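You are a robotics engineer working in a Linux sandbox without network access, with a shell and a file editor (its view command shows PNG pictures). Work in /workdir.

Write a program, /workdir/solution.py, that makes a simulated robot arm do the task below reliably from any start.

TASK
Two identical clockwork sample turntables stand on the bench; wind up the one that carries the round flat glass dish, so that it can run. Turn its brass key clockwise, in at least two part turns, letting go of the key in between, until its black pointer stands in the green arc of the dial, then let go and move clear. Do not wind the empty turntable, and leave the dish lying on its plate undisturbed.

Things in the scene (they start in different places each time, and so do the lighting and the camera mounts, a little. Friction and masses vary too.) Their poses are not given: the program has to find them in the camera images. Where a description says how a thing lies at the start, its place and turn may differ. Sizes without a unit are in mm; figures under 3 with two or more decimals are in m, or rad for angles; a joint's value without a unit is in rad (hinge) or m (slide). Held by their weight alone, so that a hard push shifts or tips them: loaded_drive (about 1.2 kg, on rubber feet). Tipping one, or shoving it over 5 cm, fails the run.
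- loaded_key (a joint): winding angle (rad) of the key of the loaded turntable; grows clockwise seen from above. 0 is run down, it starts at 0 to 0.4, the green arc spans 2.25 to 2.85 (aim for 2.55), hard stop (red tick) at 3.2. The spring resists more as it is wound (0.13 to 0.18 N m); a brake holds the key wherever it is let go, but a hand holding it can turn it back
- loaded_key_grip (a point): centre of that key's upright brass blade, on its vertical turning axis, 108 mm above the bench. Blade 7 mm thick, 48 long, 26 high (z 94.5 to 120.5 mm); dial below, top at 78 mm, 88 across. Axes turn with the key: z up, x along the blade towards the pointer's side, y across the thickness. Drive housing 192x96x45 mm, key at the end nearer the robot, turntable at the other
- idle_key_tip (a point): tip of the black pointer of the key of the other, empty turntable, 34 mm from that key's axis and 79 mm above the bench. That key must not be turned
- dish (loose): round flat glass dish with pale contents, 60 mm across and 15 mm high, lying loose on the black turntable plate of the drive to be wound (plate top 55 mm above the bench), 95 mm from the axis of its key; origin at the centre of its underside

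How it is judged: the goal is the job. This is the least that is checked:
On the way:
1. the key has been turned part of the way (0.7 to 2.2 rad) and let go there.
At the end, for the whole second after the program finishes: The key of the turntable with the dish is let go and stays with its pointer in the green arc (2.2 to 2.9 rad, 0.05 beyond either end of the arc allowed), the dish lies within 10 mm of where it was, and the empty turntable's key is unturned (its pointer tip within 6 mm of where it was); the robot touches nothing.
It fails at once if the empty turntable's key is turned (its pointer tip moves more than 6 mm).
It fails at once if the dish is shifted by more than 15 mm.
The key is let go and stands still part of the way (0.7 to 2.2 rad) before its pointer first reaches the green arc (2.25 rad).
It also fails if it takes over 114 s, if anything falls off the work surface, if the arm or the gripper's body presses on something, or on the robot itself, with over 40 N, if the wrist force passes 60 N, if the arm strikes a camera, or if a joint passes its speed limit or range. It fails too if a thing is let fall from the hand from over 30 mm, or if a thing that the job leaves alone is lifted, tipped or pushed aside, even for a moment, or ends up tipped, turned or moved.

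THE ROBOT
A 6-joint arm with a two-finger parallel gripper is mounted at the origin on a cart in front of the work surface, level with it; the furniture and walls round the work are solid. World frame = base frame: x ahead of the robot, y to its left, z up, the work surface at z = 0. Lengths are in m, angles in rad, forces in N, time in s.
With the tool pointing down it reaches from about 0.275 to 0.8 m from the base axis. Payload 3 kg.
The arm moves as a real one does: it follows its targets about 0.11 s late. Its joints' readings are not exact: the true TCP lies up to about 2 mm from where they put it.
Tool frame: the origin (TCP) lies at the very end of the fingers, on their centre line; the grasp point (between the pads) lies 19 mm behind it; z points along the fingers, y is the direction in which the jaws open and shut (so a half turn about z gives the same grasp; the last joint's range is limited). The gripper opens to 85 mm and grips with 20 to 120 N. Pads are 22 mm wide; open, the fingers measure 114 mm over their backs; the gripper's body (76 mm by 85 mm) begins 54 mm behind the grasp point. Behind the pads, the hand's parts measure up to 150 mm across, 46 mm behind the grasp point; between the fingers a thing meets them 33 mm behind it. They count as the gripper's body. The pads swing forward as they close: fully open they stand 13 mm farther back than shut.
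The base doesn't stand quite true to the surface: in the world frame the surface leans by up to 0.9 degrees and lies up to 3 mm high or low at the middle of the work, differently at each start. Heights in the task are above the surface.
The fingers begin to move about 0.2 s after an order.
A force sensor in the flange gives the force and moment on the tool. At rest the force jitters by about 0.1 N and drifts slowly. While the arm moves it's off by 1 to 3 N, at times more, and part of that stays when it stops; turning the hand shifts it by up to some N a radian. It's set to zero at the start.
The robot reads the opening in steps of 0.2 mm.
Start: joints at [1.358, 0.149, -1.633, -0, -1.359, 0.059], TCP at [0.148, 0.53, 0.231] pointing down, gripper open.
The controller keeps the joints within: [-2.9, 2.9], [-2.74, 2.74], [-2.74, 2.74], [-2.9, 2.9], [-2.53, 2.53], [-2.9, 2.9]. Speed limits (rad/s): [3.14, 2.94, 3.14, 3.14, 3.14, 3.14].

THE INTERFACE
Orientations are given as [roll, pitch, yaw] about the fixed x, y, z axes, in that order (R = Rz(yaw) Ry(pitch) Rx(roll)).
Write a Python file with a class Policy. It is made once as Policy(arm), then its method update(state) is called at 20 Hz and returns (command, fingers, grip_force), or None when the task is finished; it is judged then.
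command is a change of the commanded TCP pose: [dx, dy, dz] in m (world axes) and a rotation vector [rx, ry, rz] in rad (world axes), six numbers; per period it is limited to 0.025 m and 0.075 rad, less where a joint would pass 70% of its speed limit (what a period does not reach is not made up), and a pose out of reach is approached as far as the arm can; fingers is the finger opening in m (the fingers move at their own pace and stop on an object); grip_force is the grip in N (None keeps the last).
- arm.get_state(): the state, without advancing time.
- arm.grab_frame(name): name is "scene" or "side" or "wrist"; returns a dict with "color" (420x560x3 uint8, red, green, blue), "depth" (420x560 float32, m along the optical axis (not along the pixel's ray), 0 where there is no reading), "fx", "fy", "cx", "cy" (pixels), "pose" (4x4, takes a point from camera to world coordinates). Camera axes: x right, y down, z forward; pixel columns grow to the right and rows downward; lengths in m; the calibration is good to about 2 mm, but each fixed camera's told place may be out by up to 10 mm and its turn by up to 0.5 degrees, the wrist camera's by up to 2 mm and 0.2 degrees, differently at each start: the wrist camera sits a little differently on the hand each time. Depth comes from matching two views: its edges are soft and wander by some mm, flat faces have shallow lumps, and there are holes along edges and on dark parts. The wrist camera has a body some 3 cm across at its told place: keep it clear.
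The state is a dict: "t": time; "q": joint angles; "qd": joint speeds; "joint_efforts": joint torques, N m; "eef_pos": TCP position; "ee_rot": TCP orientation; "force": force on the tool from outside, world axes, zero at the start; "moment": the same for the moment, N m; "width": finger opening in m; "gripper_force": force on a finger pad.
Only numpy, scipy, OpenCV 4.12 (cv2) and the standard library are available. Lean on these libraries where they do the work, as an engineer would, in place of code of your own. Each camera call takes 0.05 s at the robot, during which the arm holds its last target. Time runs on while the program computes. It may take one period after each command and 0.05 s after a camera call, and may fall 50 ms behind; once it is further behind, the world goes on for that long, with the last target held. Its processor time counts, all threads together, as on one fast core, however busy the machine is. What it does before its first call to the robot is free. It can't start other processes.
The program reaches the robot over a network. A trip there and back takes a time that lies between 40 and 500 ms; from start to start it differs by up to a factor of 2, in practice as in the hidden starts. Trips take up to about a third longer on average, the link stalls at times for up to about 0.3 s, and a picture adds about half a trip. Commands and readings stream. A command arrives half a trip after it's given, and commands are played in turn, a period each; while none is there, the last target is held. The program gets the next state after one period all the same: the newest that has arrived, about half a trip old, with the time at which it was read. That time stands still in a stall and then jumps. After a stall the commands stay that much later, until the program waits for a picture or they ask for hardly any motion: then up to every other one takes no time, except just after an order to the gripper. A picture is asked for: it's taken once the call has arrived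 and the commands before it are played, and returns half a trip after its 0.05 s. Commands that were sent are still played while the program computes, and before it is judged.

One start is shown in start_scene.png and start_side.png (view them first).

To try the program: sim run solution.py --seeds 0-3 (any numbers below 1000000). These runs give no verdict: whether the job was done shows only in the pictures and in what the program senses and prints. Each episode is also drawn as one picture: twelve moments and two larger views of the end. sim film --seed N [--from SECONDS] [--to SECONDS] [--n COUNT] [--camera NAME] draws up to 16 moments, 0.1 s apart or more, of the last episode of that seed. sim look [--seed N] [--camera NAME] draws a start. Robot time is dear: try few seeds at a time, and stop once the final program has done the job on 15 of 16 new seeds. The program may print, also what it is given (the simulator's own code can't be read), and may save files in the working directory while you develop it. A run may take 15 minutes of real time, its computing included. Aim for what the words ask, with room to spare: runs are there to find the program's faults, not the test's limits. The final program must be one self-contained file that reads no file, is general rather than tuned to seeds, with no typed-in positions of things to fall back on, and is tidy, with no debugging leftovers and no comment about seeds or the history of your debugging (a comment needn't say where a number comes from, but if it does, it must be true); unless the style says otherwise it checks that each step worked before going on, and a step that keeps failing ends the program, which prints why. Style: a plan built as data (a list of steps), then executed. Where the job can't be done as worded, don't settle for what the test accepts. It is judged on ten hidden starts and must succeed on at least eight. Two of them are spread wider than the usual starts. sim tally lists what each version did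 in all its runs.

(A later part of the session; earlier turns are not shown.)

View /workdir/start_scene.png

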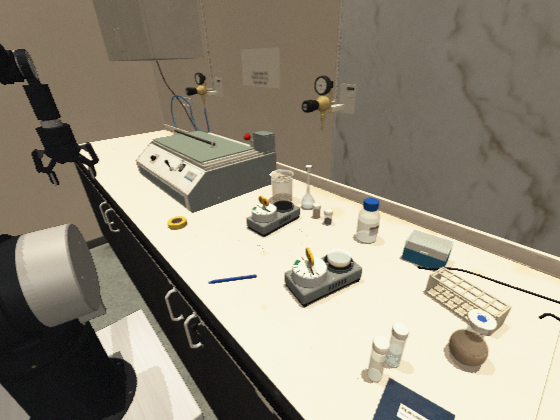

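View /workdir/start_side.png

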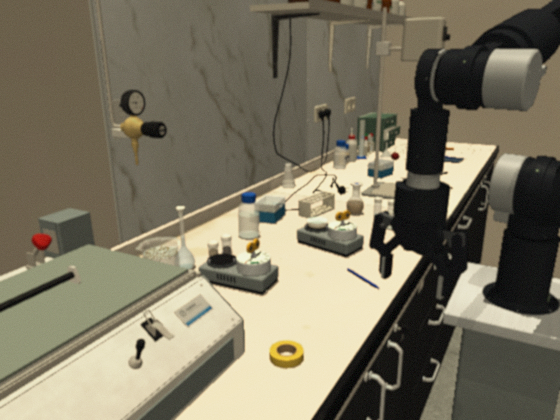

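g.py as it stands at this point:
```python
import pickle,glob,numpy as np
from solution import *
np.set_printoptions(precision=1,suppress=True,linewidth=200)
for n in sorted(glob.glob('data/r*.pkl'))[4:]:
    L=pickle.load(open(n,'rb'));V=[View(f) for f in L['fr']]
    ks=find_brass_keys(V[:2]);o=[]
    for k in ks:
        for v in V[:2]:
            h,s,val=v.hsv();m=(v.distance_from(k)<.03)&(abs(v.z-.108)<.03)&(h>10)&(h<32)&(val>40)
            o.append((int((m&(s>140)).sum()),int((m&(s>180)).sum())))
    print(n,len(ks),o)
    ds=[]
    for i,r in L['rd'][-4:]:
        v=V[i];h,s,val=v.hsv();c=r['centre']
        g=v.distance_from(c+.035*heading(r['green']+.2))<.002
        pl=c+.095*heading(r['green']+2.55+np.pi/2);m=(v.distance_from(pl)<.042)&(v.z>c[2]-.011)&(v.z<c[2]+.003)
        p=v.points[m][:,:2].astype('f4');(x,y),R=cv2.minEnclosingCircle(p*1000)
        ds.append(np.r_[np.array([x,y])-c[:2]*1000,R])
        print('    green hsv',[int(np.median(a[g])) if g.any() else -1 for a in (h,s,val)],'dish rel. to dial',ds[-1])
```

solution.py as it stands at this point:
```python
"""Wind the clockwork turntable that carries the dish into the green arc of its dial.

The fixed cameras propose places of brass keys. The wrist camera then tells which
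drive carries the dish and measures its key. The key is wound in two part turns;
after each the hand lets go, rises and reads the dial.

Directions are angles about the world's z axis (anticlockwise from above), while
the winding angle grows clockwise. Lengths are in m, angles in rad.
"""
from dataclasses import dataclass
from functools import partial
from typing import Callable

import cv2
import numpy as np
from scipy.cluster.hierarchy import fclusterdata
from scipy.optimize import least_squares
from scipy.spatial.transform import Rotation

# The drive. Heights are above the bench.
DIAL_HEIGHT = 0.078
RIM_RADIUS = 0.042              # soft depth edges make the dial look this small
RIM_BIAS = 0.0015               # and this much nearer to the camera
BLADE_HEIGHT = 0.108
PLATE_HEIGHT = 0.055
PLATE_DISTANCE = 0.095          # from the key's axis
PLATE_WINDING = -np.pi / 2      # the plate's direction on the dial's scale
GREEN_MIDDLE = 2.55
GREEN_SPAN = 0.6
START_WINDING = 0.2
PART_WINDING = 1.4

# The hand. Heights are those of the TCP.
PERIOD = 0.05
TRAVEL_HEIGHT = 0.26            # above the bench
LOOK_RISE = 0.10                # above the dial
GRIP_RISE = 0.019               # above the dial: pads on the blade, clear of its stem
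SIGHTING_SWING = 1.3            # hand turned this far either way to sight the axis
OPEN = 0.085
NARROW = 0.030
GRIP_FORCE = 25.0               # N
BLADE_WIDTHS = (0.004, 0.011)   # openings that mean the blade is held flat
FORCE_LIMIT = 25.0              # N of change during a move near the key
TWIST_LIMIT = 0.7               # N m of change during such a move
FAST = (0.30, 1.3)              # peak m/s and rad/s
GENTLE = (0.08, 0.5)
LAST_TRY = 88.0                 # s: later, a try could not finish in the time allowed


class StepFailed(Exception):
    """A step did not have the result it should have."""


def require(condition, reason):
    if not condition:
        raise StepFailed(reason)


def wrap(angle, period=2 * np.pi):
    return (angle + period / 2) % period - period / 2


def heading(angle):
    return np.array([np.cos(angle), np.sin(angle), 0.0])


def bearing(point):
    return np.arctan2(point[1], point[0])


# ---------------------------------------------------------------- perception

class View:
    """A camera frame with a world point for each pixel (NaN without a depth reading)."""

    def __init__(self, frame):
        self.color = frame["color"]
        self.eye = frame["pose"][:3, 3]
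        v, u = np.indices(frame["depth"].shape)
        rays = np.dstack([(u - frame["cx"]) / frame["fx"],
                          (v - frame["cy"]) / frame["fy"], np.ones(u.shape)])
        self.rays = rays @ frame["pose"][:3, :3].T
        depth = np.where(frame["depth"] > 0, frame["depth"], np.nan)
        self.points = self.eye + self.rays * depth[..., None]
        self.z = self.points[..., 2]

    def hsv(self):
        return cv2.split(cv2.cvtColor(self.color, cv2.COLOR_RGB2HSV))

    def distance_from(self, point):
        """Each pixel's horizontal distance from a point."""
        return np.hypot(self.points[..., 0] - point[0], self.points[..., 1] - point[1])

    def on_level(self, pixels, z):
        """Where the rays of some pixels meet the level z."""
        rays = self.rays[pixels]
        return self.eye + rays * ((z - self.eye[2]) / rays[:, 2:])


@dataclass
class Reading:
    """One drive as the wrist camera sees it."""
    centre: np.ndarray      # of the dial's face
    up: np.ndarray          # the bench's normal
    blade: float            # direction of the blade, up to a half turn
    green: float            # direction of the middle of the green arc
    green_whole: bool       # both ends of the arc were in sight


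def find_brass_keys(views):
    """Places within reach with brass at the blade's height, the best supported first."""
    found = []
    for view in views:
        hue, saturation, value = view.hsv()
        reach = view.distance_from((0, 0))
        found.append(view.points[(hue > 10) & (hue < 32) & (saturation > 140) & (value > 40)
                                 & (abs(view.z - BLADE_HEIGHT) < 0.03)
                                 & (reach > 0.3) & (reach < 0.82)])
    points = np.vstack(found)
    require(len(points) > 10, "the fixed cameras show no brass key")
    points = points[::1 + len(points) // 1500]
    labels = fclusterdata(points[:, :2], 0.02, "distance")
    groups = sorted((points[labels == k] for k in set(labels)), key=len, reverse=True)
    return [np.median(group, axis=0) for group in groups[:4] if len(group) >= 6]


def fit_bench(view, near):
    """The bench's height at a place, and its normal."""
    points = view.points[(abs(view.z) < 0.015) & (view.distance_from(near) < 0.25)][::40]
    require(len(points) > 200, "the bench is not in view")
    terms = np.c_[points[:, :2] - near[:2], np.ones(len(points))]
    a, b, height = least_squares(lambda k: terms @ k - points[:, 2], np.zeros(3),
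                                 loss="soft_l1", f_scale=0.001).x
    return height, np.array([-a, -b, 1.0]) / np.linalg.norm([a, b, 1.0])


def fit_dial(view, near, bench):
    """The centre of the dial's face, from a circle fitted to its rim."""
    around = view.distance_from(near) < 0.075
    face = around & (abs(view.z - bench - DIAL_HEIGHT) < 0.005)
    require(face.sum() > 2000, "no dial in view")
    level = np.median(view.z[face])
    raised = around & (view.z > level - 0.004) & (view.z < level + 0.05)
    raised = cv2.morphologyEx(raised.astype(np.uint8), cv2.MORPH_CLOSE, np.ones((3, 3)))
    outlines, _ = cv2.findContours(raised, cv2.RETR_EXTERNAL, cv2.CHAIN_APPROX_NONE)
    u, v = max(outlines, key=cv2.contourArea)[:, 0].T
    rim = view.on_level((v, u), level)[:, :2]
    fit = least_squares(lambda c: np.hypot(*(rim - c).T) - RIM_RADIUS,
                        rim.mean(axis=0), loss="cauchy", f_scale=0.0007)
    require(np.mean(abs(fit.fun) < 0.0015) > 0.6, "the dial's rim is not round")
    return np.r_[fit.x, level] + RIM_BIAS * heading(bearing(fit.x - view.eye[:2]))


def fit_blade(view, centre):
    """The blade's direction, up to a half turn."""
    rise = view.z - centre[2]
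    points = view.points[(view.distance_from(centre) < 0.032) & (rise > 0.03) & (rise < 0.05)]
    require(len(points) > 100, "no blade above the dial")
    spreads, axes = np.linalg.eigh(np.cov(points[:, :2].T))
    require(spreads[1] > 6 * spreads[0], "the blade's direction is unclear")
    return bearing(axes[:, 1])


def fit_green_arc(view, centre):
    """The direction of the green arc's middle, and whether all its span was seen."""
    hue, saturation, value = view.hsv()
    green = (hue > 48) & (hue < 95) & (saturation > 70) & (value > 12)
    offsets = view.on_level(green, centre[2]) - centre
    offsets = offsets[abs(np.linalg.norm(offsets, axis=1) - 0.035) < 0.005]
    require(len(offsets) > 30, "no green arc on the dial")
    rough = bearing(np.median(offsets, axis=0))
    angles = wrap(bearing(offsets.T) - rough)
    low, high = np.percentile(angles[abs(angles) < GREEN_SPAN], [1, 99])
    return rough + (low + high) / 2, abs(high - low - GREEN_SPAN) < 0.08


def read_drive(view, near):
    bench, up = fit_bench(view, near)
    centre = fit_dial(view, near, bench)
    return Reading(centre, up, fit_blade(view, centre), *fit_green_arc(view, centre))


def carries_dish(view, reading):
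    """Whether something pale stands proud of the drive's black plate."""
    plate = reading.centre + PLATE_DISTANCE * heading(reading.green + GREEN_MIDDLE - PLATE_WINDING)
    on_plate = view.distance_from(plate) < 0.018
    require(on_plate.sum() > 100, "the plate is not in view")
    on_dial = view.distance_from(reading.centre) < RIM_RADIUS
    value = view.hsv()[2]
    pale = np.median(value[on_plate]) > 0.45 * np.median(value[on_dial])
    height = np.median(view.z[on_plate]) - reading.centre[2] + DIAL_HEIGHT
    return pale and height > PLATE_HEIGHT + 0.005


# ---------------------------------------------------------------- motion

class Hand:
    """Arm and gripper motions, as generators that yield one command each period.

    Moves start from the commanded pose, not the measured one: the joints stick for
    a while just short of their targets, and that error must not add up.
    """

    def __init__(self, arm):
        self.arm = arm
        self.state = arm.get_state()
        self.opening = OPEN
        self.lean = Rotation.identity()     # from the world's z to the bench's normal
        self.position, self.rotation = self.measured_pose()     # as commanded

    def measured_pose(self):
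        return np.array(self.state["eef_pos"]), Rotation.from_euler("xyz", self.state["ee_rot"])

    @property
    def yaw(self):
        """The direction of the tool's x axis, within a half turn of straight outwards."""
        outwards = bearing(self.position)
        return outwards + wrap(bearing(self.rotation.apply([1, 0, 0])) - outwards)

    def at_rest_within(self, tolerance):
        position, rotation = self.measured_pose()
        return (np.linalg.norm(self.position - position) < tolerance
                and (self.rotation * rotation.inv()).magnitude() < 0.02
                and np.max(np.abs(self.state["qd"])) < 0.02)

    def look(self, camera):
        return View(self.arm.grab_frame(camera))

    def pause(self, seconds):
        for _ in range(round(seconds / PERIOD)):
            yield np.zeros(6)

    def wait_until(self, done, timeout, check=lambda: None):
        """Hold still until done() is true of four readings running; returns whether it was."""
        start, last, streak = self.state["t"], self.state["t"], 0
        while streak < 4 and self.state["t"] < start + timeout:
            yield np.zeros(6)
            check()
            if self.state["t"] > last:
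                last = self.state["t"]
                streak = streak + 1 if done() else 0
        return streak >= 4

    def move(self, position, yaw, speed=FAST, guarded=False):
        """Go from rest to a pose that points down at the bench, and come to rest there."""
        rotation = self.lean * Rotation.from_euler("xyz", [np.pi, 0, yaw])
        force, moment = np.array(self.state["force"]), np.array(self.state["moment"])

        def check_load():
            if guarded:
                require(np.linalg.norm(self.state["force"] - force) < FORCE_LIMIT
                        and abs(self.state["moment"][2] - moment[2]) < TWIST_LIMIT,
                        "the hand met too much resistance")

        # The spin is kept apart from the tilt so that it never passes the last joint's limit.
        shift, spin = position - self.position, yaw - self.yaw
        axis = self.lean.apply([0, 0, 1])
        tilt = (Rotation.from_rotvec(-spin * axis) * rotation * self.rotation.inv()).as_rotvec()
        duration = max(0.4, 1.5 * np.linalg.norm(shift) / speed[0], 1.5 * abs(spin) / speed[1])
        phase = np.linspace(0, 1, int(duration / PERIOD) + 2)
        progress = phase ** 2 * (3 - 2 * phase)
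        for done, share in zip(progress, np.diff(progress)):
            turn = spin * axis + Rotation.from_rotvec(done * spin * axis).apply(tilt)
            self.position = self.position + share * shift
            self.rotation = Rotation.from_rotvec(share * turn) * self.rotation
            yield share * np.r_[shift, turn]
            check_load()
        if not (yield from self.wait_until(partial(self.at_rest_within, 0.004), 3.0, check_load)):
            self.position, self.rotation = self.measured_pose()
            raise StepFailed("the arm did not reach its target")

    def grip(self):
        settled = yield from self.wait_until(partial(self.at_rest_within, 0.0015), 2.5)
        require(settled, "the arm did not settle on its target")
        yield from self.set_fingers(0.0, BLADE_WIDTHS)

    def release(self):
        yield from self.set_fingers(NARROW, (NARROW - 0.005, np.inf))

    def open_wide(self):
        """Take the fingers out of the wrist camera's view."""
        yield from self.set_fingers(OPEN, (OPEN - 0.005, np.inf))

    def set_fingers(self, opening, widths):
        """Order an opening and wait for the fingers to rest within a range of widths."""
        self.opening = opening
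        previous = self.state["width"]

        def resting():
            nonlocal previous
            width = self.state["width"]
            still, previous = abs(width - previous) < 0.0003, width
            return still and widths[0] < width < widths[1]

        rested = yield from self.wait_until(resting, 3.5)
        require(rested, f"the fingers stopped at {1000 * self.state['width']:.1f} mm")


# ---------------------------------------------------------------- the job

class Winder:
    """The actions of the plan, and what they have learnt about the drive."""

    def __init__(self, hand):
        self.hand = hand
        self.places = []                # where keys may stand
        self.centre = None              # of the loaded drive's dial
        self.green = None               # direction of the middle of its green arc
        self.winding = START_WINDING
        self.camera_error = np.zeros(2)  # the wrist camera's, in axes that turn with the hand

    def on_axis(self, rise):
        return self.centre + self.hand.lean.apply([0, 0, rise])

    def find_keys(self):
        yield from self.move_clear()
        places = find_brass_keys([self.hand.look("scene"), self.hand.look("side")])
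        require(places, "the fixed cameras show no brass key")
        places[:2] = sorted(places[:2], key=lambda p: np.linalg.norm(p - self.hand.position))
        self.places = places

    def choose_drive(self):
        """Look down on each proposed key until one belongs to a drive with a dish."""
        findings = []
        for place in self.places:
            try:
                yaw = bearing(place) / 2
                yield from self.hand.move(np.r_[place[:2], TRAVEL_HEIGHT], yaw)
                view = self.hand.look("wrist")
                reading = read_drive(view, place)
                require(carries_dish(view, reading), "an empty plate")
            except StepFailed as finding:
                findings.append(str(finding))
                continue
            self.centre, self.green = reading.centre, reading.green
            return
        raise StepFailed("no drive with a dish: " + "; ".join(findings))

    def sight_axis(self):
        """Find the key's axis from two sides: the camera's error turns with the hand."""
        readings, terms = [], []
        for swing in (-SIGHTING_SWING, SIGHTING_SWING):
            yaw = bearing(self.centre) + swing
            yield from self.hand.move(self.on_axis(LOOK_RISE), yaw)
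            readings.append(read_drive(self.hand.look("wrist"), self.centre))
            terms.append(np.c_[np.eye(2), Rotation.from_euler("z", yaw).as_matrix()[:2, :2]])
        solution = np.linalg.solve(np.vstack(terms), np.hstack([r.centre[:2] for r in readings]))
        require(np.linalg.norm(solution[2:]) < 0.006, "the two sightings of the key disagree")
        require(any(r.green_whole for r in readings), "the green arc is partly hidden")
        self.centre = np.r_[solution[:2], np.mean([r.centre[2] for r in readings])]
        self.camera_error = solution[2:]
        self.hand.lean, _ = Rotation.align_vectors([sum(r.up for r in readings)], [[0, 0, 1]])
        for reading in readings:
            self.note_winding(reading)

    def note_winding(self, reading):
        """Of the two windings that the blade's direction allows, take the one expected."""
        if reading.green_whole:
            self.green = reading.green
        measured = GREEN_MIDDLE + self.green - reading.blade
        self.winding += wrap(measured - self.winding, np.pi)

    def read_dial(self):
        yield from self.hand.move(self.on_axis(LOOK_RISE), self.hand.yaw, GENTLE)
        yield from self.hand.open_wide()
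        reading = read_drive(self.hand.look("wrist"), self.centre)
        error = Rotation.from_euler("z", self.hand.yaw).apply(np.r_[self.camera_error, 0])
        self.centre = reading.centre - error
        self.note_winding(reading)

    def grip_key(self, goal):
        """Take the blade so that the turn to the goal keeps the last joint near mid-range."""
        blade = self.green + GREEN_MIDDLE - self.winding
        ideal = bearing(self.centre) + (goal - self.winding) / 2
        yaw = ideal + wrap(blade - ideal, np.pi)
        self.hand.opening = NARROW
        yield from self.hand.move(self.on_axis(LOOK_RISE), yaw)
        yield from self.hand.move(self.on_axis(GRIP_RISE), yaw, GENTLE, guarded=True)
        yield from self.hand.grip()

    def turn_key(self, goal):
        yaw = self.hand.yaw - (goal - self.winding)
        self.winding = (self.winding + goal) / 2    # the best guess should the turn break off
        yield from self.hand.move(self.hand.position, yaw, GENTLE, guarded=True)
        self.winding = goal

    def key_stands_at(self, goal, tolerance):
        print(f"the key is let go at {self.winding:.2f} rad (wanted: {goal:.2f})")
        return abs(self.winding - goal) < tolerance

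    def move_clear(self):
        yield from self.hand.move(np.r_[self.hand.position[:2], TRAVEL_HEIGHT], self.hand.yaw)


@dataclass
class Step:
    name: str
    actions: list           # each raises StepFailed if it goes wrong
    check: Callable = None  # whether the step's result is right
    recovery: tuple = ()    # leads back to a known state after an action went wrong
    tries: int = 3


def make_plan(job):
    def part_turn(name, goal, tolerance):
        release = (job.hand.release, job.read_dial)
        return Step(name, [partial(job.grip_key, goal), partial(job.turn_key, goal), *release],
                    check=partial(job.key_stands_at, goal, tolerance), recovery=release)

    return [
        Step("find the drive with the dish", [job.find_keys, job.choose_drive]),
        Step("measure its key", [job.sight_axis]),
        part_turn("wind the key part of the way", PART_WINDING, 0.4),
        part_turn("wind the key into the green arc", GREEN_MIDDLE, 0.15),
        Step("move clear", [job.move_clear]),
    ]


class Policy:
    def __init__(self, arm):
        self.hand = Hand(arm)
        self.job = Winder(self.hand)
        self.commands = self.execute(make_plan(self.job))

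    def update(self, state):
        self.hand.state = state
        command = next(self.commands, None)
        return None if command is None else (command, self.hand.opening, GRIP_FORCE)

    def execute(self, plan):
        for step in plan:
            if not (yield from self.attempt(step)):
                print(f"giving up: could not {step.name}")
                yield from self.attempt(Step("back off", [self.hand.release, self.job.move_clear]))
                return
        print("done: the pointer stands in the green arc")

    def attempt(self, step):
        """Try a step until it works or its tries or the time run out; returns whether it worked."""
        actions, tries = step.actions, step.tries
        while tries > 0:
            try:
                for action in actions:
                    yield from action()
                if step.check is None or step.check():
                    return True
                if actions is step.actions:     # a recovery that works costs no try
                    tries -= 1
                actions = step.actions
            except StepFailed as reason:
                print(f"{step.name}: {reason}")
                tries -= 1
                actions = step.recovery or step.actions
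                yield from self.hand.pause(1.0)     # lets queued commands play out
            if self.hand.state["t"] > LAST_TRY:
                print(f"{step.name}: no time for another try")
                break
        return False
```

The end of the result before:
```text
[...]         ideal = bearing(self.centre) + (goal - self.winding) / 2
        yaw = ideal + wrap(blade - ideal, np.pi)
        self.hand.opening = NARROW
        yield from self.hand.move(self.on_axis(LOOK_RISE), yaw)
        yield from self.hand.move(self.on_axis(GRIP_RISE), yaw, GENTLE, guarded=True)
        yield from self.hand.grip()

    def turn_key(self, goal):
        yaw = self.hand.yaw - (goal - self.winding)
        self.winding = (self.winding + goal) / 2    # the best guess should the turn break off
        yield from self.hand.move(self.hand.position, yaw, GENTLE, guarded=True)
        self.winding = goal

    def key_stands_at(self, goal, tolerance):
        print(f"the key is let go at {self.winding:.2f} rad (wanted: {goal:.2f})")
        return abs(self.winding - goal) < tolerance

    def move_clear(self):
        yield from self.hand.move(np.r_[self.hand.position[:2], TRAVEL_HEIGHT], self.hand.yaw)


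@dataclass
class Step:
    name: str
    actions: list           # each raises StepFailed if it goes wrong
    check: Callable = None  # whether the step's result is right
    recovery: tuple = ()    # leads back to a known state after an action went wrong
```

```bash
cd /workdir; python3 - <<'E'
s=open('solution.py').read()
a=s.index('        if not (yield from self.wait_until(partial(self.at_rest');b=s.index('        yield from self.set_fingers(0.0')
s=s[:a]+'''        yield from self.settle(0.004, check_load)

    def settle(self, tolerance, check=lambda: None):
        """Wait for the arm to rest at the commanded pose; failing that, adopt the pose it has."""
        if not (yield from self.wait_until(partial(self.at_rest_within, tolerance), 3.0, check)):
            self.position, self.rotation = self.measured_pose()
            raise StepFailed("the arm did not reach its target")

    def grip(self):
        yield from self.settle(0.0015)
'''+s[b:]
open('solution.py','w').write(s)
import pickle,glob,numpy as np
for th in (100,115,125,140):
    g={};exec(s.replace('saturation > 140',f'saturation > {th}').replace('np.median(group, axis=0) for','(len(group),*np.median(group, axis=0)[:2].round(2).tolist()) for'),globals())
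    print(th)
    for n in sorted(glob.glob('data/r*.pkl'))[4:]:
        L=pickle.load(open(n,'rb'));print('  ',find_brass_keys([View(f) for f in L['fr'][:2]]))
E
```

```text
100
   [(175, 0.48, 0.29), (146, 0.51, 0.01)]
   [(139, 0.54, -0.05), (136, 0.52, 0.31), (25, 0.59, -0.45)]
   [(184, 0.49, 0.35), (141, 0.55, 0.02)]
   [(220, 0.49, 0.37), (117, 0.61, -0.02)]
   [(176, 0.52, -0.1), (141, 0.6, 0.28)]
   [(142, 0.53, 0.28), (140, 0.5, 0.07)]
115
   [(164, 0.48, 0.29), (141, 0.51, 0.01)]
   [(126, 0.54, -0.06), (122, 0.52, 0.31)]
   [(175, 0.49, 0.35), (135, 0.55, 0.02)]
   [(209, 0.49, 0.37), (106, 0.61, -0.02)]
   [(174, 0.52, -0.1), (139, 0.6, 0.28)]
   [(138, 0.53, 0.28), (126, 0.5, 0.07)]
125
   [(160, 0.48, 0.29), (138, 0.51, 0.01)]
   [(116, 0.54, -0.06), (109, 0.52, 0.31)]
   [(167, 0.49, 0.35), (130, 0.55, 0.02)]
   [(197, 0.49, 0.37), (93, 0.61, -0.02)]
   [(167, 0.52, -0.1), (137, 0.6, 0.28)]
   [(130, 0.53, 0.28), (114, 0.5, 0.07)]
140
   [(154, 0.48, 0.29), (132, 0.51, 0.01)]
   [(93, 0.52, 0.31), (83, 0.55, -0.06)]
   [(157, 0.49, 0.35), (118, 0.55, 0.02)]
   [(182, 0.49, 0.37), (85, 0.61, -0.02)]
   [(166, 0.52, -0.1), (129, 0.6, 0.28)]
   [(114, 0.53, 0.28), (88, 0.5, 0.07)]
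```

```bash
cd /workdir; sed -i 's/saturation > 140/saturation > 120/' solution.py; sim run solution.py --seeds 100-107
```

```text
seed 100: ran (42.76 s)
  peaks (forces smoothed over 0.04 s; joint_speed as a share of its limit): {'wrist_N': 7.15, 'joint_speed': 0.41}
  printed:
    the key is let go at 1.40 rad (wanted: 1.40)
    the key is let go at 2.57 rad (wanted: 2.55)
    done: the pointer stands in the green arc
seed 101: ran (48.42 s)
  peaks (forces smoothed over 0.04 s; joint_speed as a share of its limit): {'wrist_N': 10.35, 'joint_speed': 0.4}
  printed:
    the key is let go at 1.41 rad (wanted: 1.40)
    the key is let go at 2.56 rad (wanted: 2.55)
    done: the pointer stands in the green arc
seed 102: ran (44.85 s)
  peaks (forces smoothed over 0.04 s; joint_speed as a share of its limit): {'wrist_N': 9.5, 'joint_speed': 0.41}
  printed:
    the key is let go at 1.43 rad (wanted: 1.40)
    the key is let go at 2.54 rad (wanted: 2.55)
    done: the pointer stands in the green arc
seed 103: ran (44.33 s)
  peaks (forces smoothed over 0.04 s; joint_speed as a share of its limit): {'wrist_N': 11.11, 'joint_speed': 0.4}
  printed:
    the key is let go at 1.41 rad (wanted: 1.40)
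    the key is let go at 2.56 rad (wanted: 2.55)
    done: the pointer stands in the green arc
seed 104: ran (54.85 s)
  peaks (forces smoothed over 0.04 s; joint_speed as a share of its limit): {'wrist_N': 14.96, 'joint_speed': 0.4}
  printed:
    the key is let go at 1.43 rad (wanted: 1.40)
    wind the key into the green arc: no green arc on the dial
    wind the key into the green arc: no green arc on the dial
    wind the key into the green arc: no green arc on the dial
    giving up: could not wind the key into the green arc
seed 105: ran (43.9 s)
  peaks (forces smoothed over 0.04 s; joint_speed as a share of its limit): {'wrist_N': 8.18, 'joint_speed': 0.4}
  printed:
    the key is let go at 1.42 rad (wanted: 1.40)
    the key is let go at 2.55 rad (wanted: 2.55)
    done: the pointer stands in the green arc
seed 106: ran (30.86 s)
  peaks (forces smoothed over 0.04 s; joint_speed as a share of its limit): {'wrist_N': 1.36, 'joint_speed': 0.18}
  printed:
    find the drive with the dish: no drive with a dish: an empty plate; no green arc on the dial
    find the drive with the dish: no drive with a dish: no green arc on the dial; an empty plate
    find the drive with the dish: no drive with a dish: an empty plate; no green arc on the dial
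    giving up: could not find the drive with the dish
seed 107: ran (47.88 s)
  peaks (forces smoothed over 0.04 s; joint_speed as a share of its limit): {'wrist_N': 13.37, 'joint_speed': 0.4}
  printed:
    the key is let go at 1.42 rad (wanted: 1.40)
    the key is let go at 2.55 rad (wanted: 2.55)
    done: the pointer stands in the green arc
seed 100 drawn, picture: /workdir/pics/film_21_100.png
seed 101 drawn, picture: /workdir/pics/film_21_101.png
seed 102 drawn, picture: /workdir/pics/film_21_102.png
seed 103 drawn, picture: /workdir/pics/film_21_103.png
seed 104 drawn, picture: /workdir/pics/film_21_104.png
seed 105 drawn, picture: /workdir/pics/film_21_105.png
seed 106 drawn, picture: /workdir/pics/film_21_106.png
seed 107 drawn, picture: /workdir/pics/film_21_107.png
8 run
```

```bash
cd /workdir; cat solution.py tail.py > dev.py; sim run dev.py --seeds 104 | head -12;  sim run dev.py --seeds 106 | head; ls data; python3 - <<'E'
import pickle,cv2,numpy as np
A=pickle.load(open('data/r013.pkl','rb'))['fr'];B=pickle.load(open('data/r014.pkl','rb'))['fr']
print(len(A),len(B))
I=[f['color'][...,::-1] for f in A[-5:-1]+B[2:4]]
cv2.imwrite('m.png',np.vstack([np.hstack(I[:3]),np.hstack(I[3:])]))
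E
```

View /workdir/m.png

```text
seed 104: ran (54.85 s)
  peaks (forces smoothed over 0.04 s; joint_speed as a share of its limit): {'wrist_N': 14.96, 'joint_speed': 0.4}
  printed:
      read 13.1 [0.4701 0.2359 0.0788] green 1.872 wind 0.316 False
      read 13.1 [0.4701 0.2359 0.0788] green 1.826 wind 0.325 True
      read 28.1 [0.4695 0.2368 0.0788] green 1.841 wind 1.426 True
    the key is let go at 1.43 rad (wanted: 1.40)
    wind the key into the green arc: no green arc on the dial
    wind the key into the green arc: no green arc on the dial
    wind the key into the green arc: no green arc on the dial
    giving up: could not wind the key into the green arc
    camerr [-0.0013 -0.0001] lean [0.0086 0.0099 0.    ] c [0.4695 0.2368 0.0788]
seed 106: ran (30.86 s)
  peaks (forces smoothed over 0.04 s; joint_speed as a share of its limit): {'wrist_N': 1.36, 'joint_speed': 0.18}
  printed:
    find the drive with the dish: no drive with a dish: an empty plate; no green arc on the dial
    find the drive with the dish: no drive with a dish: no green arc on the dial; an empty plate
    find the drive with the dish: no drive with a dish: an empty plate; no green arc on the dial
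    giving up: could not find the drive with the dish
    camerr [0. 0.] lean [0. 0. 0.] c None
seed 106 drawn, picture: /workdir/pics/film_23_106.png
1 run
p0.pkl
p1.pkl
p2.pkl
r003.pkl
r004.pkl
r005.pkl
r006.pkl
r007.pkl
r008.pkl
r009.pkl
r010.pkl
r011.pkl
r012.pkl
r013.pkl
r014.pkl
9 12
```

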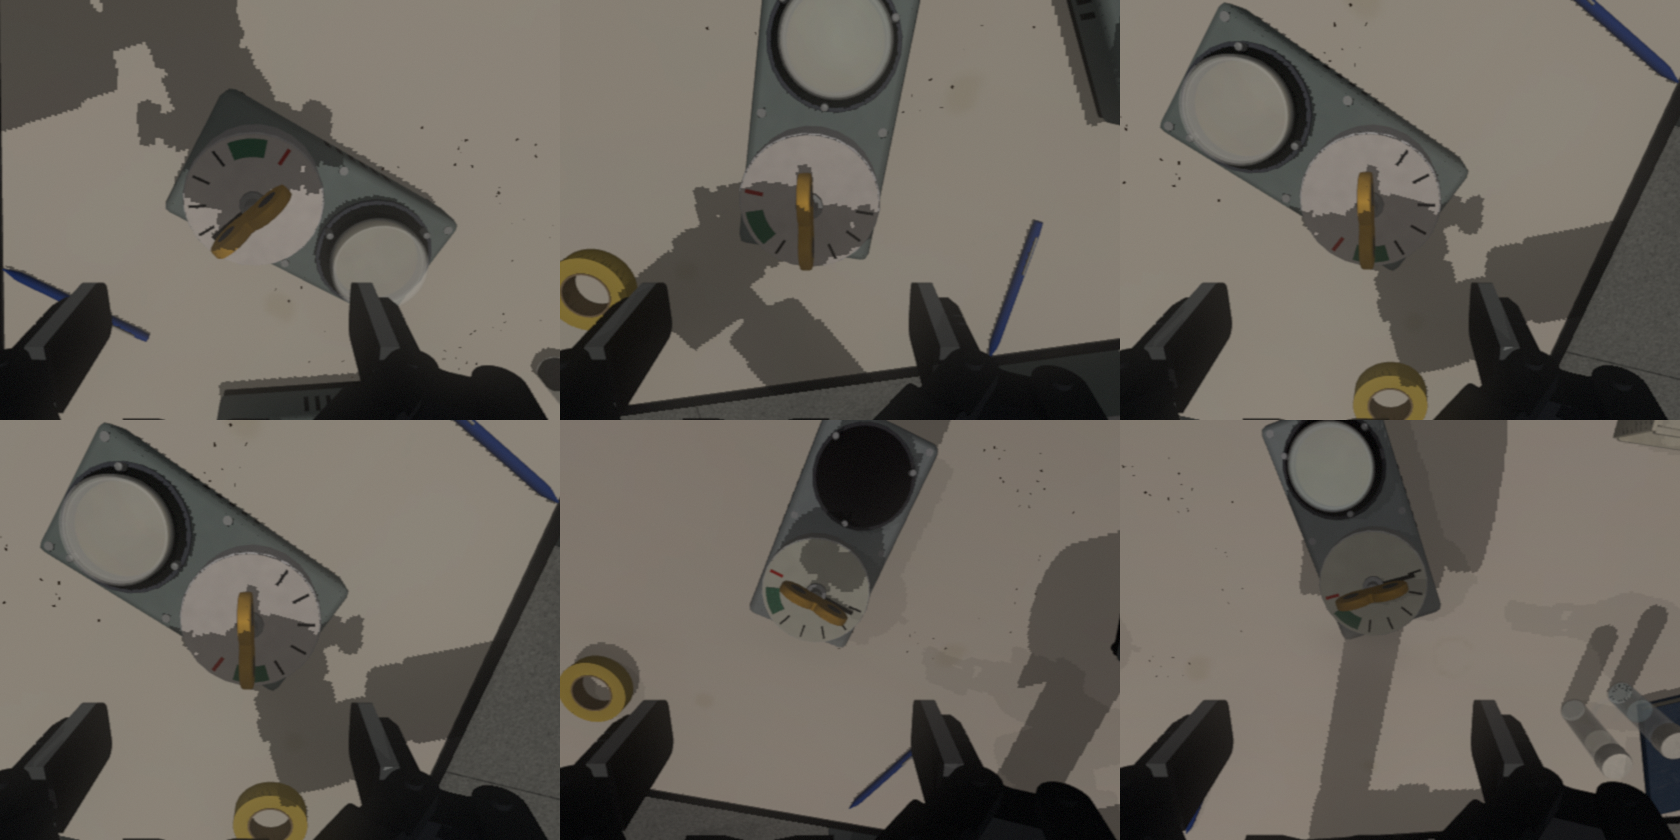

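```bash
cd /workdir; python3 - <<'E'
s=open('solution.py').read()
a=s.index('    hue, saturation, value = view.hsv()\n    green =');b=s.index('    rough = bearing(np.median')
s=s[:a]+'''    near = view.on_level(np.s_[:, :], centre[2]) - centre
    ring = abs(np.linalg.norm(near, axis=2) - MARK_RADIUS) < 0.005
    require(ring.sum() > 500, "the dial's scale is not in view")
    # Green against red, relative to the dial's white, holds in tinted light and in shadow.
    color = cv2.blur(view.color.astype(np.float32), (3, 3))[ring] + 5
    greenness = np.log(color[:, 1] / color[:, 0])
    greenness -= np.median(greenness)
    peak = np.percentile(greenness, 98)
    require(peak > 0.06, "no green arc on the dial")
    offsets = near[ring][greenness > peak / 2]
'''+s[b:]
s=s.replace("/ rays[:, 2:])","/ rays[..., 2:])")
s=s.replace("BLADE_HEIGHT =","MARK_RADIUS = 0.035             # of the dial's scale\nBLADE_HEIGHT =")
open('solution.py','w').write(s)
E
cat > h.py <<'E'
import pickle,glob,numpy as np,solution as S
from solution import *
src=open('solution.py').read().replace('    require(peak >','    global PK;PK=peak\n    require(peak >');exec(src)
for n in sorted(glob.glob('data/r*.pkl'))[2:]:
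    L=pickle.load(open(n,'rb'));V=[View(f) for f in L['fr']]
    ks=find_brass_keys(V[:2]);o=[]
    for k in ks:
      for v in V[:2]:
        h,s,val=v.hsv();m=(v.distance_from(k)<.03)&(abs(v.z-.108)<.03)&(h>10)&(h<32)&(val>40)
        o.append([int((m&(s>t)).sum()) for t in(90,120,150)])
    print(n,o);o=[]
    for v in V[2:]:
        if v.eye[2]>.5:continue
        k=min(ks,key=lambda k:np.linalg.norm(k-v.eye));r=read_drive(v,k)
        o.append('%.2f%s pk%.2f w%.2f'%(r.green,'' if r.green_whole else '?',PK,(2.55+r.green-r.blade)%np.pi))
        if v.eye[2]>.38:
            pl=r.centre + .095 * heading(r.green + 2.55+np.pi/2);val=v.hsv()[2]
            o[-1]+=' %s %.2f'%(carries_dish(v,r),np.median(val[v.distance_from(pl)<.018])/np.median(val[v.distance_from(r.centre)<.042]))
    print('   ',' | '.join(o))
E
python3 h.py
```

```text
data/r005.pkl [[24, 19, 18], [142, 132, 118], [95, 92, 80], [47, 42, 37]]
    1.83 pk0.61 w0.31 False 0.36 | 2.31 pk0.63 w0.23 True 4.96 | 2.32 pk0.63 w0.26 | 2.30 pk0.62 w0.23 | 2.31 pk0.63 w1.41 | 2.31 pk0.59 w2.56
data/r006.pkl [[23, 20, 17], [147, 138, 120], [58, 49, 40], [71, 67, 54]]
    2.17 pk0.71 w0.29 True 0.85 | 2.16 pk0.66 w0.27 | 2.15 pk0.71 w0.26 | 2.16 pk0.70 w1.41 | 2.16 pk0.55 w2.54
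data/r007.pkl [[24, 19, 18], [142, 132, 118], [95, 92, 80], [47, 42, 37]]
    1.83 pk0.61 w0.31 False 0.36 | 2.31 pk0.63 w0.23 True 4.96 | 2.32 pk0.63 w0.26 | 2.30 pk0.62 w0.23 | 2.31 pk0.63 w1.41 | 2.31 pk0.58 w2.56
data/r008.pkl [[86, 71, 30], [44, 39, 26], [28, 23, 19], [98, 81, 58]]
    2.23 pk0.45 w0.33 True 1.96 | 2.23 pk0.55 w0.32 | 2.22 pk0.59 w0.30 | 2.23 pk0.48 w1.42 | 2.23 pk0.44 w2.53
data/r009.pkl [[23, 20, 17], [147, 138, 120], [58, 49, 40], [71, 67, 54]]
    2.17 pk0.71 w0.29 True 0.85 | 2.16 pk0.66 w0.27 | 2.15 pk0.71 w0.26 | 2.16 pk0.70 w1.41 | 2.16 pk0.54 w2.53
data/r010.pkl [[27, 26, 24], [185, 166, 141], [37, 29, 13], [77, 68, 60]]
    1.90 pk0.66 w0.38 True 1.51 | 1.90 pk0.69 w0.40 | 1.89 pk0.71 w0.37 | 1.90 pk0.68 w1.42 | 1.90 pk0.63 w2.55
data/r011.pkl [[117, 115, 108], [50, 48, 42], [10, 10, 9], [126, 124, 112]]
    2.13 pk0.58 w0.38 False 1.70 | 2.27 pk0.60 w0.41 True 12.00 | 2.27 pk0.60 w0.41 | 2.27 pk0.58 w0.40 | 2.27 pk0.69 w1.40 | 2.26 pk0.56 w2.54
data/r012.pkl [[63, 57, 42], [73, 69, 56], [74, 64, 38], [64, 45, 15]]
    2.53 pk0.64 w0.22 False 0.32 | 2.28 pk0.67 w0.20 True 2.00 | 2.27 pk0.65 w0.18 | 2.27 pk0.69 w0.20 | 2.27 pk0.66 w1.39 | 2.27 pk0.57 w2.55
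data/r013.pkl [[12, 12, 12], [136, 125, 119], [116, 108, 102], [21, 18, 18]]
    1.83 pk0.33 w0.33 True 1.78 | 1.85 pk0.31 w0.33 | 1.83 pk0.46 w0.33 | 1.84 pk0.35 w1.42 | 1.84 pk0.25 w2.54 | 1.84 pk0.25 w2.55 | 1.84 pk0.25 w2.54
data/r014.pkl [[26, 25, 18], [132, 120, 109], [130, 125, 117], [17, 15, 14]]
    1.96 pk0.35 w0.12 False 0.27 | 2.43 pk0.22 w0.08 True 2.72 | 2.44 pk0.22 w0.07 True 2.79 | 1.97 pk0.34 w0.14 False 0.20 | 1.97 pk0.35 w0.13 False 0.30 | 2.44 pk0.22 w0.07 True 3.08
```

```bash
cd /workdir; python3 - <<'E'
s=open('solution.py').read()
s=s.replace('''    on_plate = view.distance_from(plate) < 0.018
''','''    below_key = view.z < reading.centre[2] + 0.01      # leaves out the blade and the fingers
    on_plate = below_key & (view.distance_from(plate) < 0.018)
''').replace("on_dial = view.distance_from(reading.centre) < RIM_RADIUS","on_dial = below_key & (view.distance_from(reading.centre) < RIM_RADIUS)").replace("> 0.45 * np.median(value[on_dial])","> 0.5 * np.median(value[on_dial])")
s=s.replace('''    near = view.on_level(np.s_[:, :], centre[2]) - centre
    ring = abs(np.linalg.norm(near, axis=2)''','''    on_face = view.on_level(np.s_[:, :], centre[2]) - centre
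    ring = abs(np.linalg.norm(on_face, axis=2)''').replace("near[ring]","on_face[ring]")
open('solution.py','w').write(s)
E
sed -i 's/val\[v.distance_from(r.centre)<.042\]/val[(v.distance_from(r.centre)<.042)\&(v.z<.09)]/' h.py; python3 h.py | grep -oE '(True|False) [0-9.]+' | sort | tr '\n' ';'
```

```text
False 0.13;False 0.14;False 0.15;False 0.15;False 0.20;False 0.30;False 0.30;True 0.81;True 0.81;True 0.84;True 0.89;True 0.94;True 1.27;True 1.39;True 1.48;True 1.48;True 1.48;True 2.00;True 2.00;
```

```bash
cd /workdir; for s in 104 106 200-207; do sim run solution.py --seeds $s | grep -v -e drawn -e printed; done
```

```text
seed 104: ran (46.02 s)
  peaks (forces smoothed over 0.04 s; joint_speed as a share of its limit): {'wrist_N': 14.74, 'joint_speed': 0.4}
    the key is let go at 1.41 rad (wanted: 1.40)
    the key is let go at 2.55 rad (wanted: 2.55)
    done: the pointer stands in the green arc
1 run
seed 106: ran (51.58 s)
  peaks (forces smoothed over 0.04 s; joint_speed as a share of its limit): {'wrist_N': 10.75, 'joint_speed': 0.4}
    the key is let go at 1.41 rad (wanted: 1.40)
    the key is let go at 2.54 rad (wanted: 2.55)
    done: the pointer stands in the green arc
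1 run
seed 200: ran (48.28 s)
  peaks (forces smoothed over 0.04 s; joint_speed as a share of its limit): {'wrist_N': 7.87, 'joint_speed': 0.4}
    the key is let go at 1.43 rad (wanted: 1.40)
    the key is let go at 2.56 rad (wanted: 2.55)
    done: the pointer stands in the green arc
seed 201: ran (45.39 s)
  peaks (forces smoothed over 0.04 s; joint_speed as a share of its limit): {'wrist_N': 13.04, 'joint_speed': 0.4}
    the key is let go at 1.42 rad (wanted: 1.40)
    the key is let go at 2.56 rad (wanted: 2.55)
    done: the pointer stands in the green arc
seed 202: ran (46.73 s)
  peaks (forces smoothed over 0.04 s; joint_speed as a share of its limit): {'wrist_N': 14.79, 'joint_speed': 0.4}
    the key is let go at 1.41 rad (wanted: 1.40)
    the key is let go at 2.55 rad (wanted: 2.55)
    done: the pointer stands in the green arc
seed 203: ran (44.09 s)
  peaks (forces smoothed over 0.04 s; joint_speed as a share of its limit): {'wrist_N': 12.94, 'joint_speed': 0.4}
    the key is let go at 1.41 rad (wanted: 1.40)
    the key is let go at 2.56 rad (wanted: 2.55)
    done: the pointer stands in the green arc
seed 204: ran (45.38 s)
  peaks (forces smoothed over 0.04 s; joint_speed as a share of its limit): {'wrist_N': 12.85, 'joint_speed': 0.41}
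    the key is let go at 1.41 rad (wanted: 1.40)
    the key is let go at 2.56 rad (wanted: 2.55)
    done: the pointer stands in the green arc
seed 205: ran (41.85 s)
  peaks (forces smoothed over 0.04 s; joint_speed as a share of its limit): {'wrist_N': 8.68, 'joint_speed': 0.4}
    the key is let go at 1.41 rad (wanted: 1.40)
    the key is let go at 2.56 rad (wanted: 2.55)
    done: the pointer stands in the green arc
seed 206: ran (42.4 s)
  peaks (forces smoothed over 0.04 s; joint_speed as a share of its limit): {'wrist_N': 13.42, 'joint_speed': 0.41}
    the key is let go at 1.39 rad (wanted: 1.40)
    the key is let go at 2.57 rad (wanted: 2.55)
    done: the pointer stands in the green arc
seed 207: ran (42.97 s)
  peaks (forces smoothed over 0.04 s; joint_speed as a share of its limit): {'wrist_N': 11.38, 'joint_speed': 0.4}
    the key is let go at 1.40 rad (wanted: 1.40)
    the key is let go at 2.54 rad (wanted: 2.55)
    done: the pointer stands in the green arc
8 run
```

```bash
cd /workdir; sim run solution.py --seeds 208-215 | grep -v -e drawn -e printed; python3 - <<'E'
import glob,cv2,numpy as np
I=[]
for s in range(200,216):
    im=cv2.imread(glob.glob(f'pics/film_*_{s}.png')[0])
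    t=im[675:1125,:600][0:340,80:520].copy();cv2.putText(t,str(s),(5,20),0,.7,(0,0,255),2);I.append(t)
cv2.imwrite('m.png',np.vstack([np.hstack(I[i:i+4]) for i in range(0,16,4)]))
E
sim tally
```

View /workdir/m.png

```text
seed 208: ran (45.98 s)
  peaks (forces smoothed over 0.04 s; joint_speed as a share of its limit): {'wrist_N': 11.89, 'joint_speed': 0.4}
    the key is let go at 1.41 rad (wanted: 1.40)
    the key is let go at 2.54 rad (wanted: 2.55)
    done: the pointer stands in the green arc
seed 209: ran (43.95 s)
  peaks (forces smoothed over 0.04 s; joint_speed as a share of its limit): {'wrist_N': 10.68, 'joint_speed': 0.4}
    the key is let go at 1.41 rad (wanted: 1.40)
    the key is let go at 2.55 rad (wanted: 2.55)
    done: the pointer stands in the green arc
seed 210: ran (50.86 s)
  peaks (forces smoothed over 0.04 s; joint_speed as a share of its limit): {'wrist_N': 11.84, 'joint_speed': 0.41}
    the key is let go at 1.40 rad (wanted: 1.40)
    the key is let go at 2.56 rad (wanted: 2.55)
    done: the pointer stands in the green arc
seed 211: ran (45.92 s)
  peaks (forces smoothed over 0.04 s; joint_speed as a share of its limit): {'wrist_N': 12.38, 'joint_speed': 0.4}
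    the key is let go at 1.40 rad (wanted: 1.40)
    the key is let go at 2.55 rad (wanted: 2.55)
    done: the pointer stands in the green arc
seed 212: ran (50.22 s)
  peaks (forces smoothed over 0.04 s; joint_speed as a share of its limit): {'wrist_N': 10.51, 'joint_speed': 0.41}
    the key is let go at 1.40 rad (wanted: 1.40)
    the key is let go at 2.54 rad (wanted: 2.55)
    done: the pointer stands in the green arc
seed 213: ran (44.46 s)
  peaks (forces smoothed over 0.04 s; joint_speed as a share of its limit): {'wrist_N': 13.41, 'joint_speed': 0.4}
    the key is let go at 1.39 rad (wanted: 1.40)
    the key is let go at 2.56 rad (wanted: 2.55)
    done: the pointer stands in the green arc
seed 214: ran (40.33 s)
  peaks (forces smoothed over 0.04 s; joint_speed as a share of its limit): {'wrist_N': 12.09, 'joint_speed': 0.4}
    the key is let go at 1.41 rad (wanted: 1.40)
    the key is let go at 2.55 rad (wanted: 2.55)
    done: the pointer stands in the green arc
seed 215: ran (42.84 s)
  peaks (forces smoothed over 0.04 s; joint_speed as a share of its limit): {'wrist_N': 7.65, 'joint_speed': 0.4}
    the key is let go at 1.42 rad (wanted: 1.40)
    the key is let go at 2.55 rad (wanted: 2.55)
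    done: the pointer stands in the green arc
8 run
version 1, probe.py: 1 runs, on seeds 1; peak wrist force 0 N, highest fall 0 mm, largest shift of a thing to be left alone 0 mm
version 2, probe.py: 2 runs, on seeds 1-2; peak wrist force 2 N, highest fall 0 mm, largest shift of a thing to be left alone 0 mm
version 3, dev.py: 2 runs, on seeds 1-2; peak wrist force 17 N, highest fall 0 mm, largest shift of a thing to be left alone 3 mm
version 4, dev.py: 2 runs, on seeds 2-3; peak wrist force 15 N, highest fall 0 mm, largest shift of a thing to be left alone 1 mm
version 5, dev.py: 3 runs, on seeds 2-4; peak wrist force 16 N, highest fall 0 mm, largest shift of a thing to be left alone 1 mm
version 6, dev.py: 3 runs, on seeds 5-7; peak wrist force 12 N, highest fall 0 mm, largest shift of a thing to be left alone 1 mm
version 7, solution.py: 8 runs, on seeds 100-107; peak wrist force 15 N, highest fall 0 mm, largest shift of a thing to be left alone 1 mm
version 8, dev.py: 2 runs, on seeds 104,106; peak wrist force 15 N, highest fall 0 mm, largest shift of a thing to be left alone 1 mm
version 9, solution.py as it stands: 18 runs, on seeds 104,106,200-215; peak wrist force 15 N, highest fall 0 mm, largest shift of a thing to be left alone 1 mm
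```

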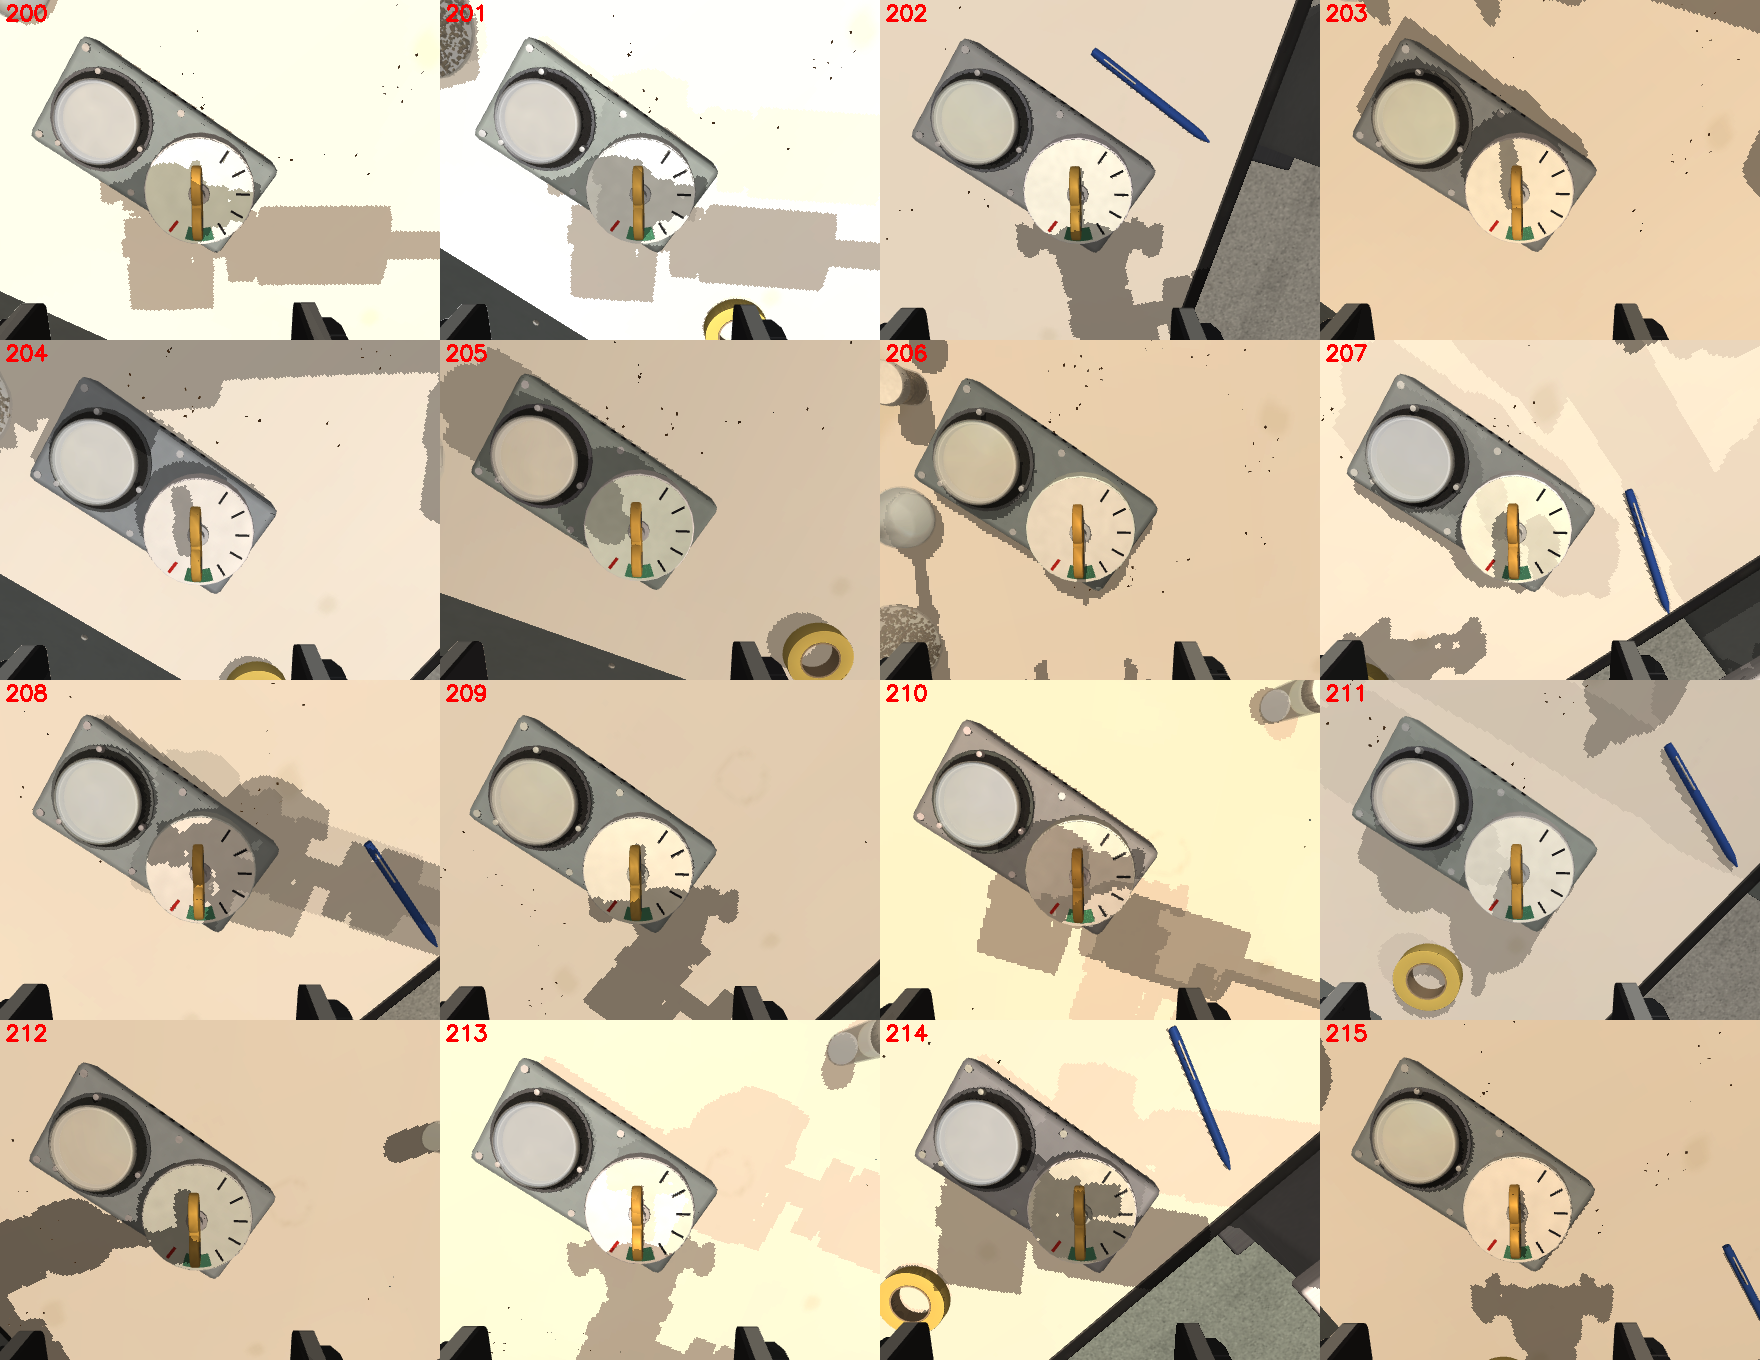

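```bash
cd /workdir; rm -rf a.py b.py c.py f.py g.py h.py v.py dev.py tail.py probe.py m.png data __pycache__; sed -n '1,56p' solution.py; sed -n '/^class Step:/,$p' solution.py; ls
```

```text
"""Wind the clockwork turntable that carries the dish into the green arc of its dial.

The fixed cameras propose places of brass keys. The wrist camera then tells which
drive carries the dish and measures its key. The key is wound in two part turns;
after each the hand lets go, rises and reads the dial.

Directions are angles about the world's z axis (anticlockwise from above), while
the winding angle grows clockwise. Lengths are in m, angles in rad.
"""
from dataclasses import dataclass
from functools import partial
from typing import Callable

import cv2
import numpy as np
from scipy.cluster.hierarchy import fclusterdata
from scipy.optimize import least_squares
from scipy.spatial.transform import Rotation

# The drive. Heights are above the bench.
DIAL_HEIGHT = 0.078
RIM_RADIUS = 0.042              # soft depth edges make the dial look this small
RIM_BIAS = 0.0015               # and this much nearer to the camera
MARK_RADIUS = 0.035             # of the dial's scale
BLADE_HEIGHT = 0.108
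PLATE_HEIGHT = 0.055
PLATE_DISTANCE = 0.095          # from the key's axis
PLATE_WINDING = -np.pi / 2      # the plate's direction on the dial's scale
GREEN_MIDDLE = 2.55
GREEN_SPAN = 0.6
START_WINDING = 0.2
PART_WINDING = 1.4

# The hand. Heights are those of the TCP.
PERIOD = 0.05
TRAVEL_HEIGHT = 0.26            # above the bench
LOOK_RISE = 0.10                # above the dial
GRIP_RISE = 0.019               # above the dial: pads on the blade, clear of its stem
SIGHTING_SWING = 1.3            # hand turned this far either way to sight the axis
OPEN = 0.085
NARROW = 0.030
GRIP_FORCE = 25.0               # N
BLADE_WIDTHS = (0.004, 0.011)   # openings that mean the blade is held flat
FORCE_LIMIT = 25.0              # N of change during a move near the key
TWIST_LIMIT = 0.7               # N m of change during such a move
FAST = (0.30, 1.3)              # peak m/s and rad/s
GENTLE = (0.08, 0.5)
LAST_TRY = 88.0                 # s: later, a try could not finish in the time allowed


class StepFailed(Exception):
    """A step did not have the result it should have."""


def require(condition, reason):
    if not condition:
class Step:
    name: str
    actions: list           # each raises StepFailed if it goes wrong
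    check: Callable = None  # whether the step's result is right
    recovery: tuple = ()    # leads back to a known state after an action went wrong
    tries: int = 3


def make_plan(job):
    def part_turn(name, goal, tolerance):
        release = (job.hand.release, job.read_dial)
        return Step(name, [partial(job.grip_key, goal), partial(job.turn_key, goal), *release],
                    check=partial(job.key_stands_at, goal, tolerance), recovery=release)

    return [
        Step("find the drive with the dish", [job.find_keys, job.choose_drive]),
        Step("measure its key", [job.sight_axis]),
        part_turn("wind the key part of the way", PART_WINDING, 0.4),
        part_turn("wind the key into the green arc", GREEN_MIDDLE, 0.15),
        Step("move clear", [job.move_clear]),
    ]


class Policy:
    def __init__(self, arm):
        self.hand = Hand(arm)
        self.job = Winder(self.hand)
        self.commands = self.execute(make_plan(self.job))

    def update(self, state):
        self.hand.state = state
        command = next(self.commands, None)
        return None if command is None else (command, self.hand.opening, GRIP_FORCE)

    def execute(self, plan):
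        for step in plan:
            if not (yield from self.attempt(step)):
                print(f"giving up: could not {step.name}")
                yield from self.attempt(Step("back off", [self.hand.release, self.job.move_clear]))
                return
        print("done: the pointer stands in the green arc")

    def attempt(self, step):
        """Try a step until it works or its tries or the time run out; returns whether it worked."""
        actions, tries = step.actions, step.tries
        while tries > 0:
            try:
                for action in actions:
                    yield from action()
                if step.check is None or step.check():
                    return True
                if actions is step.actions:     # a recovery that works costs no try
                    tries -= 1
                actions = step.actions
            except StepFailed as reason:
                print(f"{step.name}: {reason}")
                tries -= 1
                actions = step.recovery or step.actions
                yield from self.hand.pause(1.0)     # lets queued commands play out
            if self.hand.state["t"] > LAST_TRY:
                print(f"{step.name}: no time for another try")
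                break
        return False
pics
solution.py
start_scene.png
start_side.png
```

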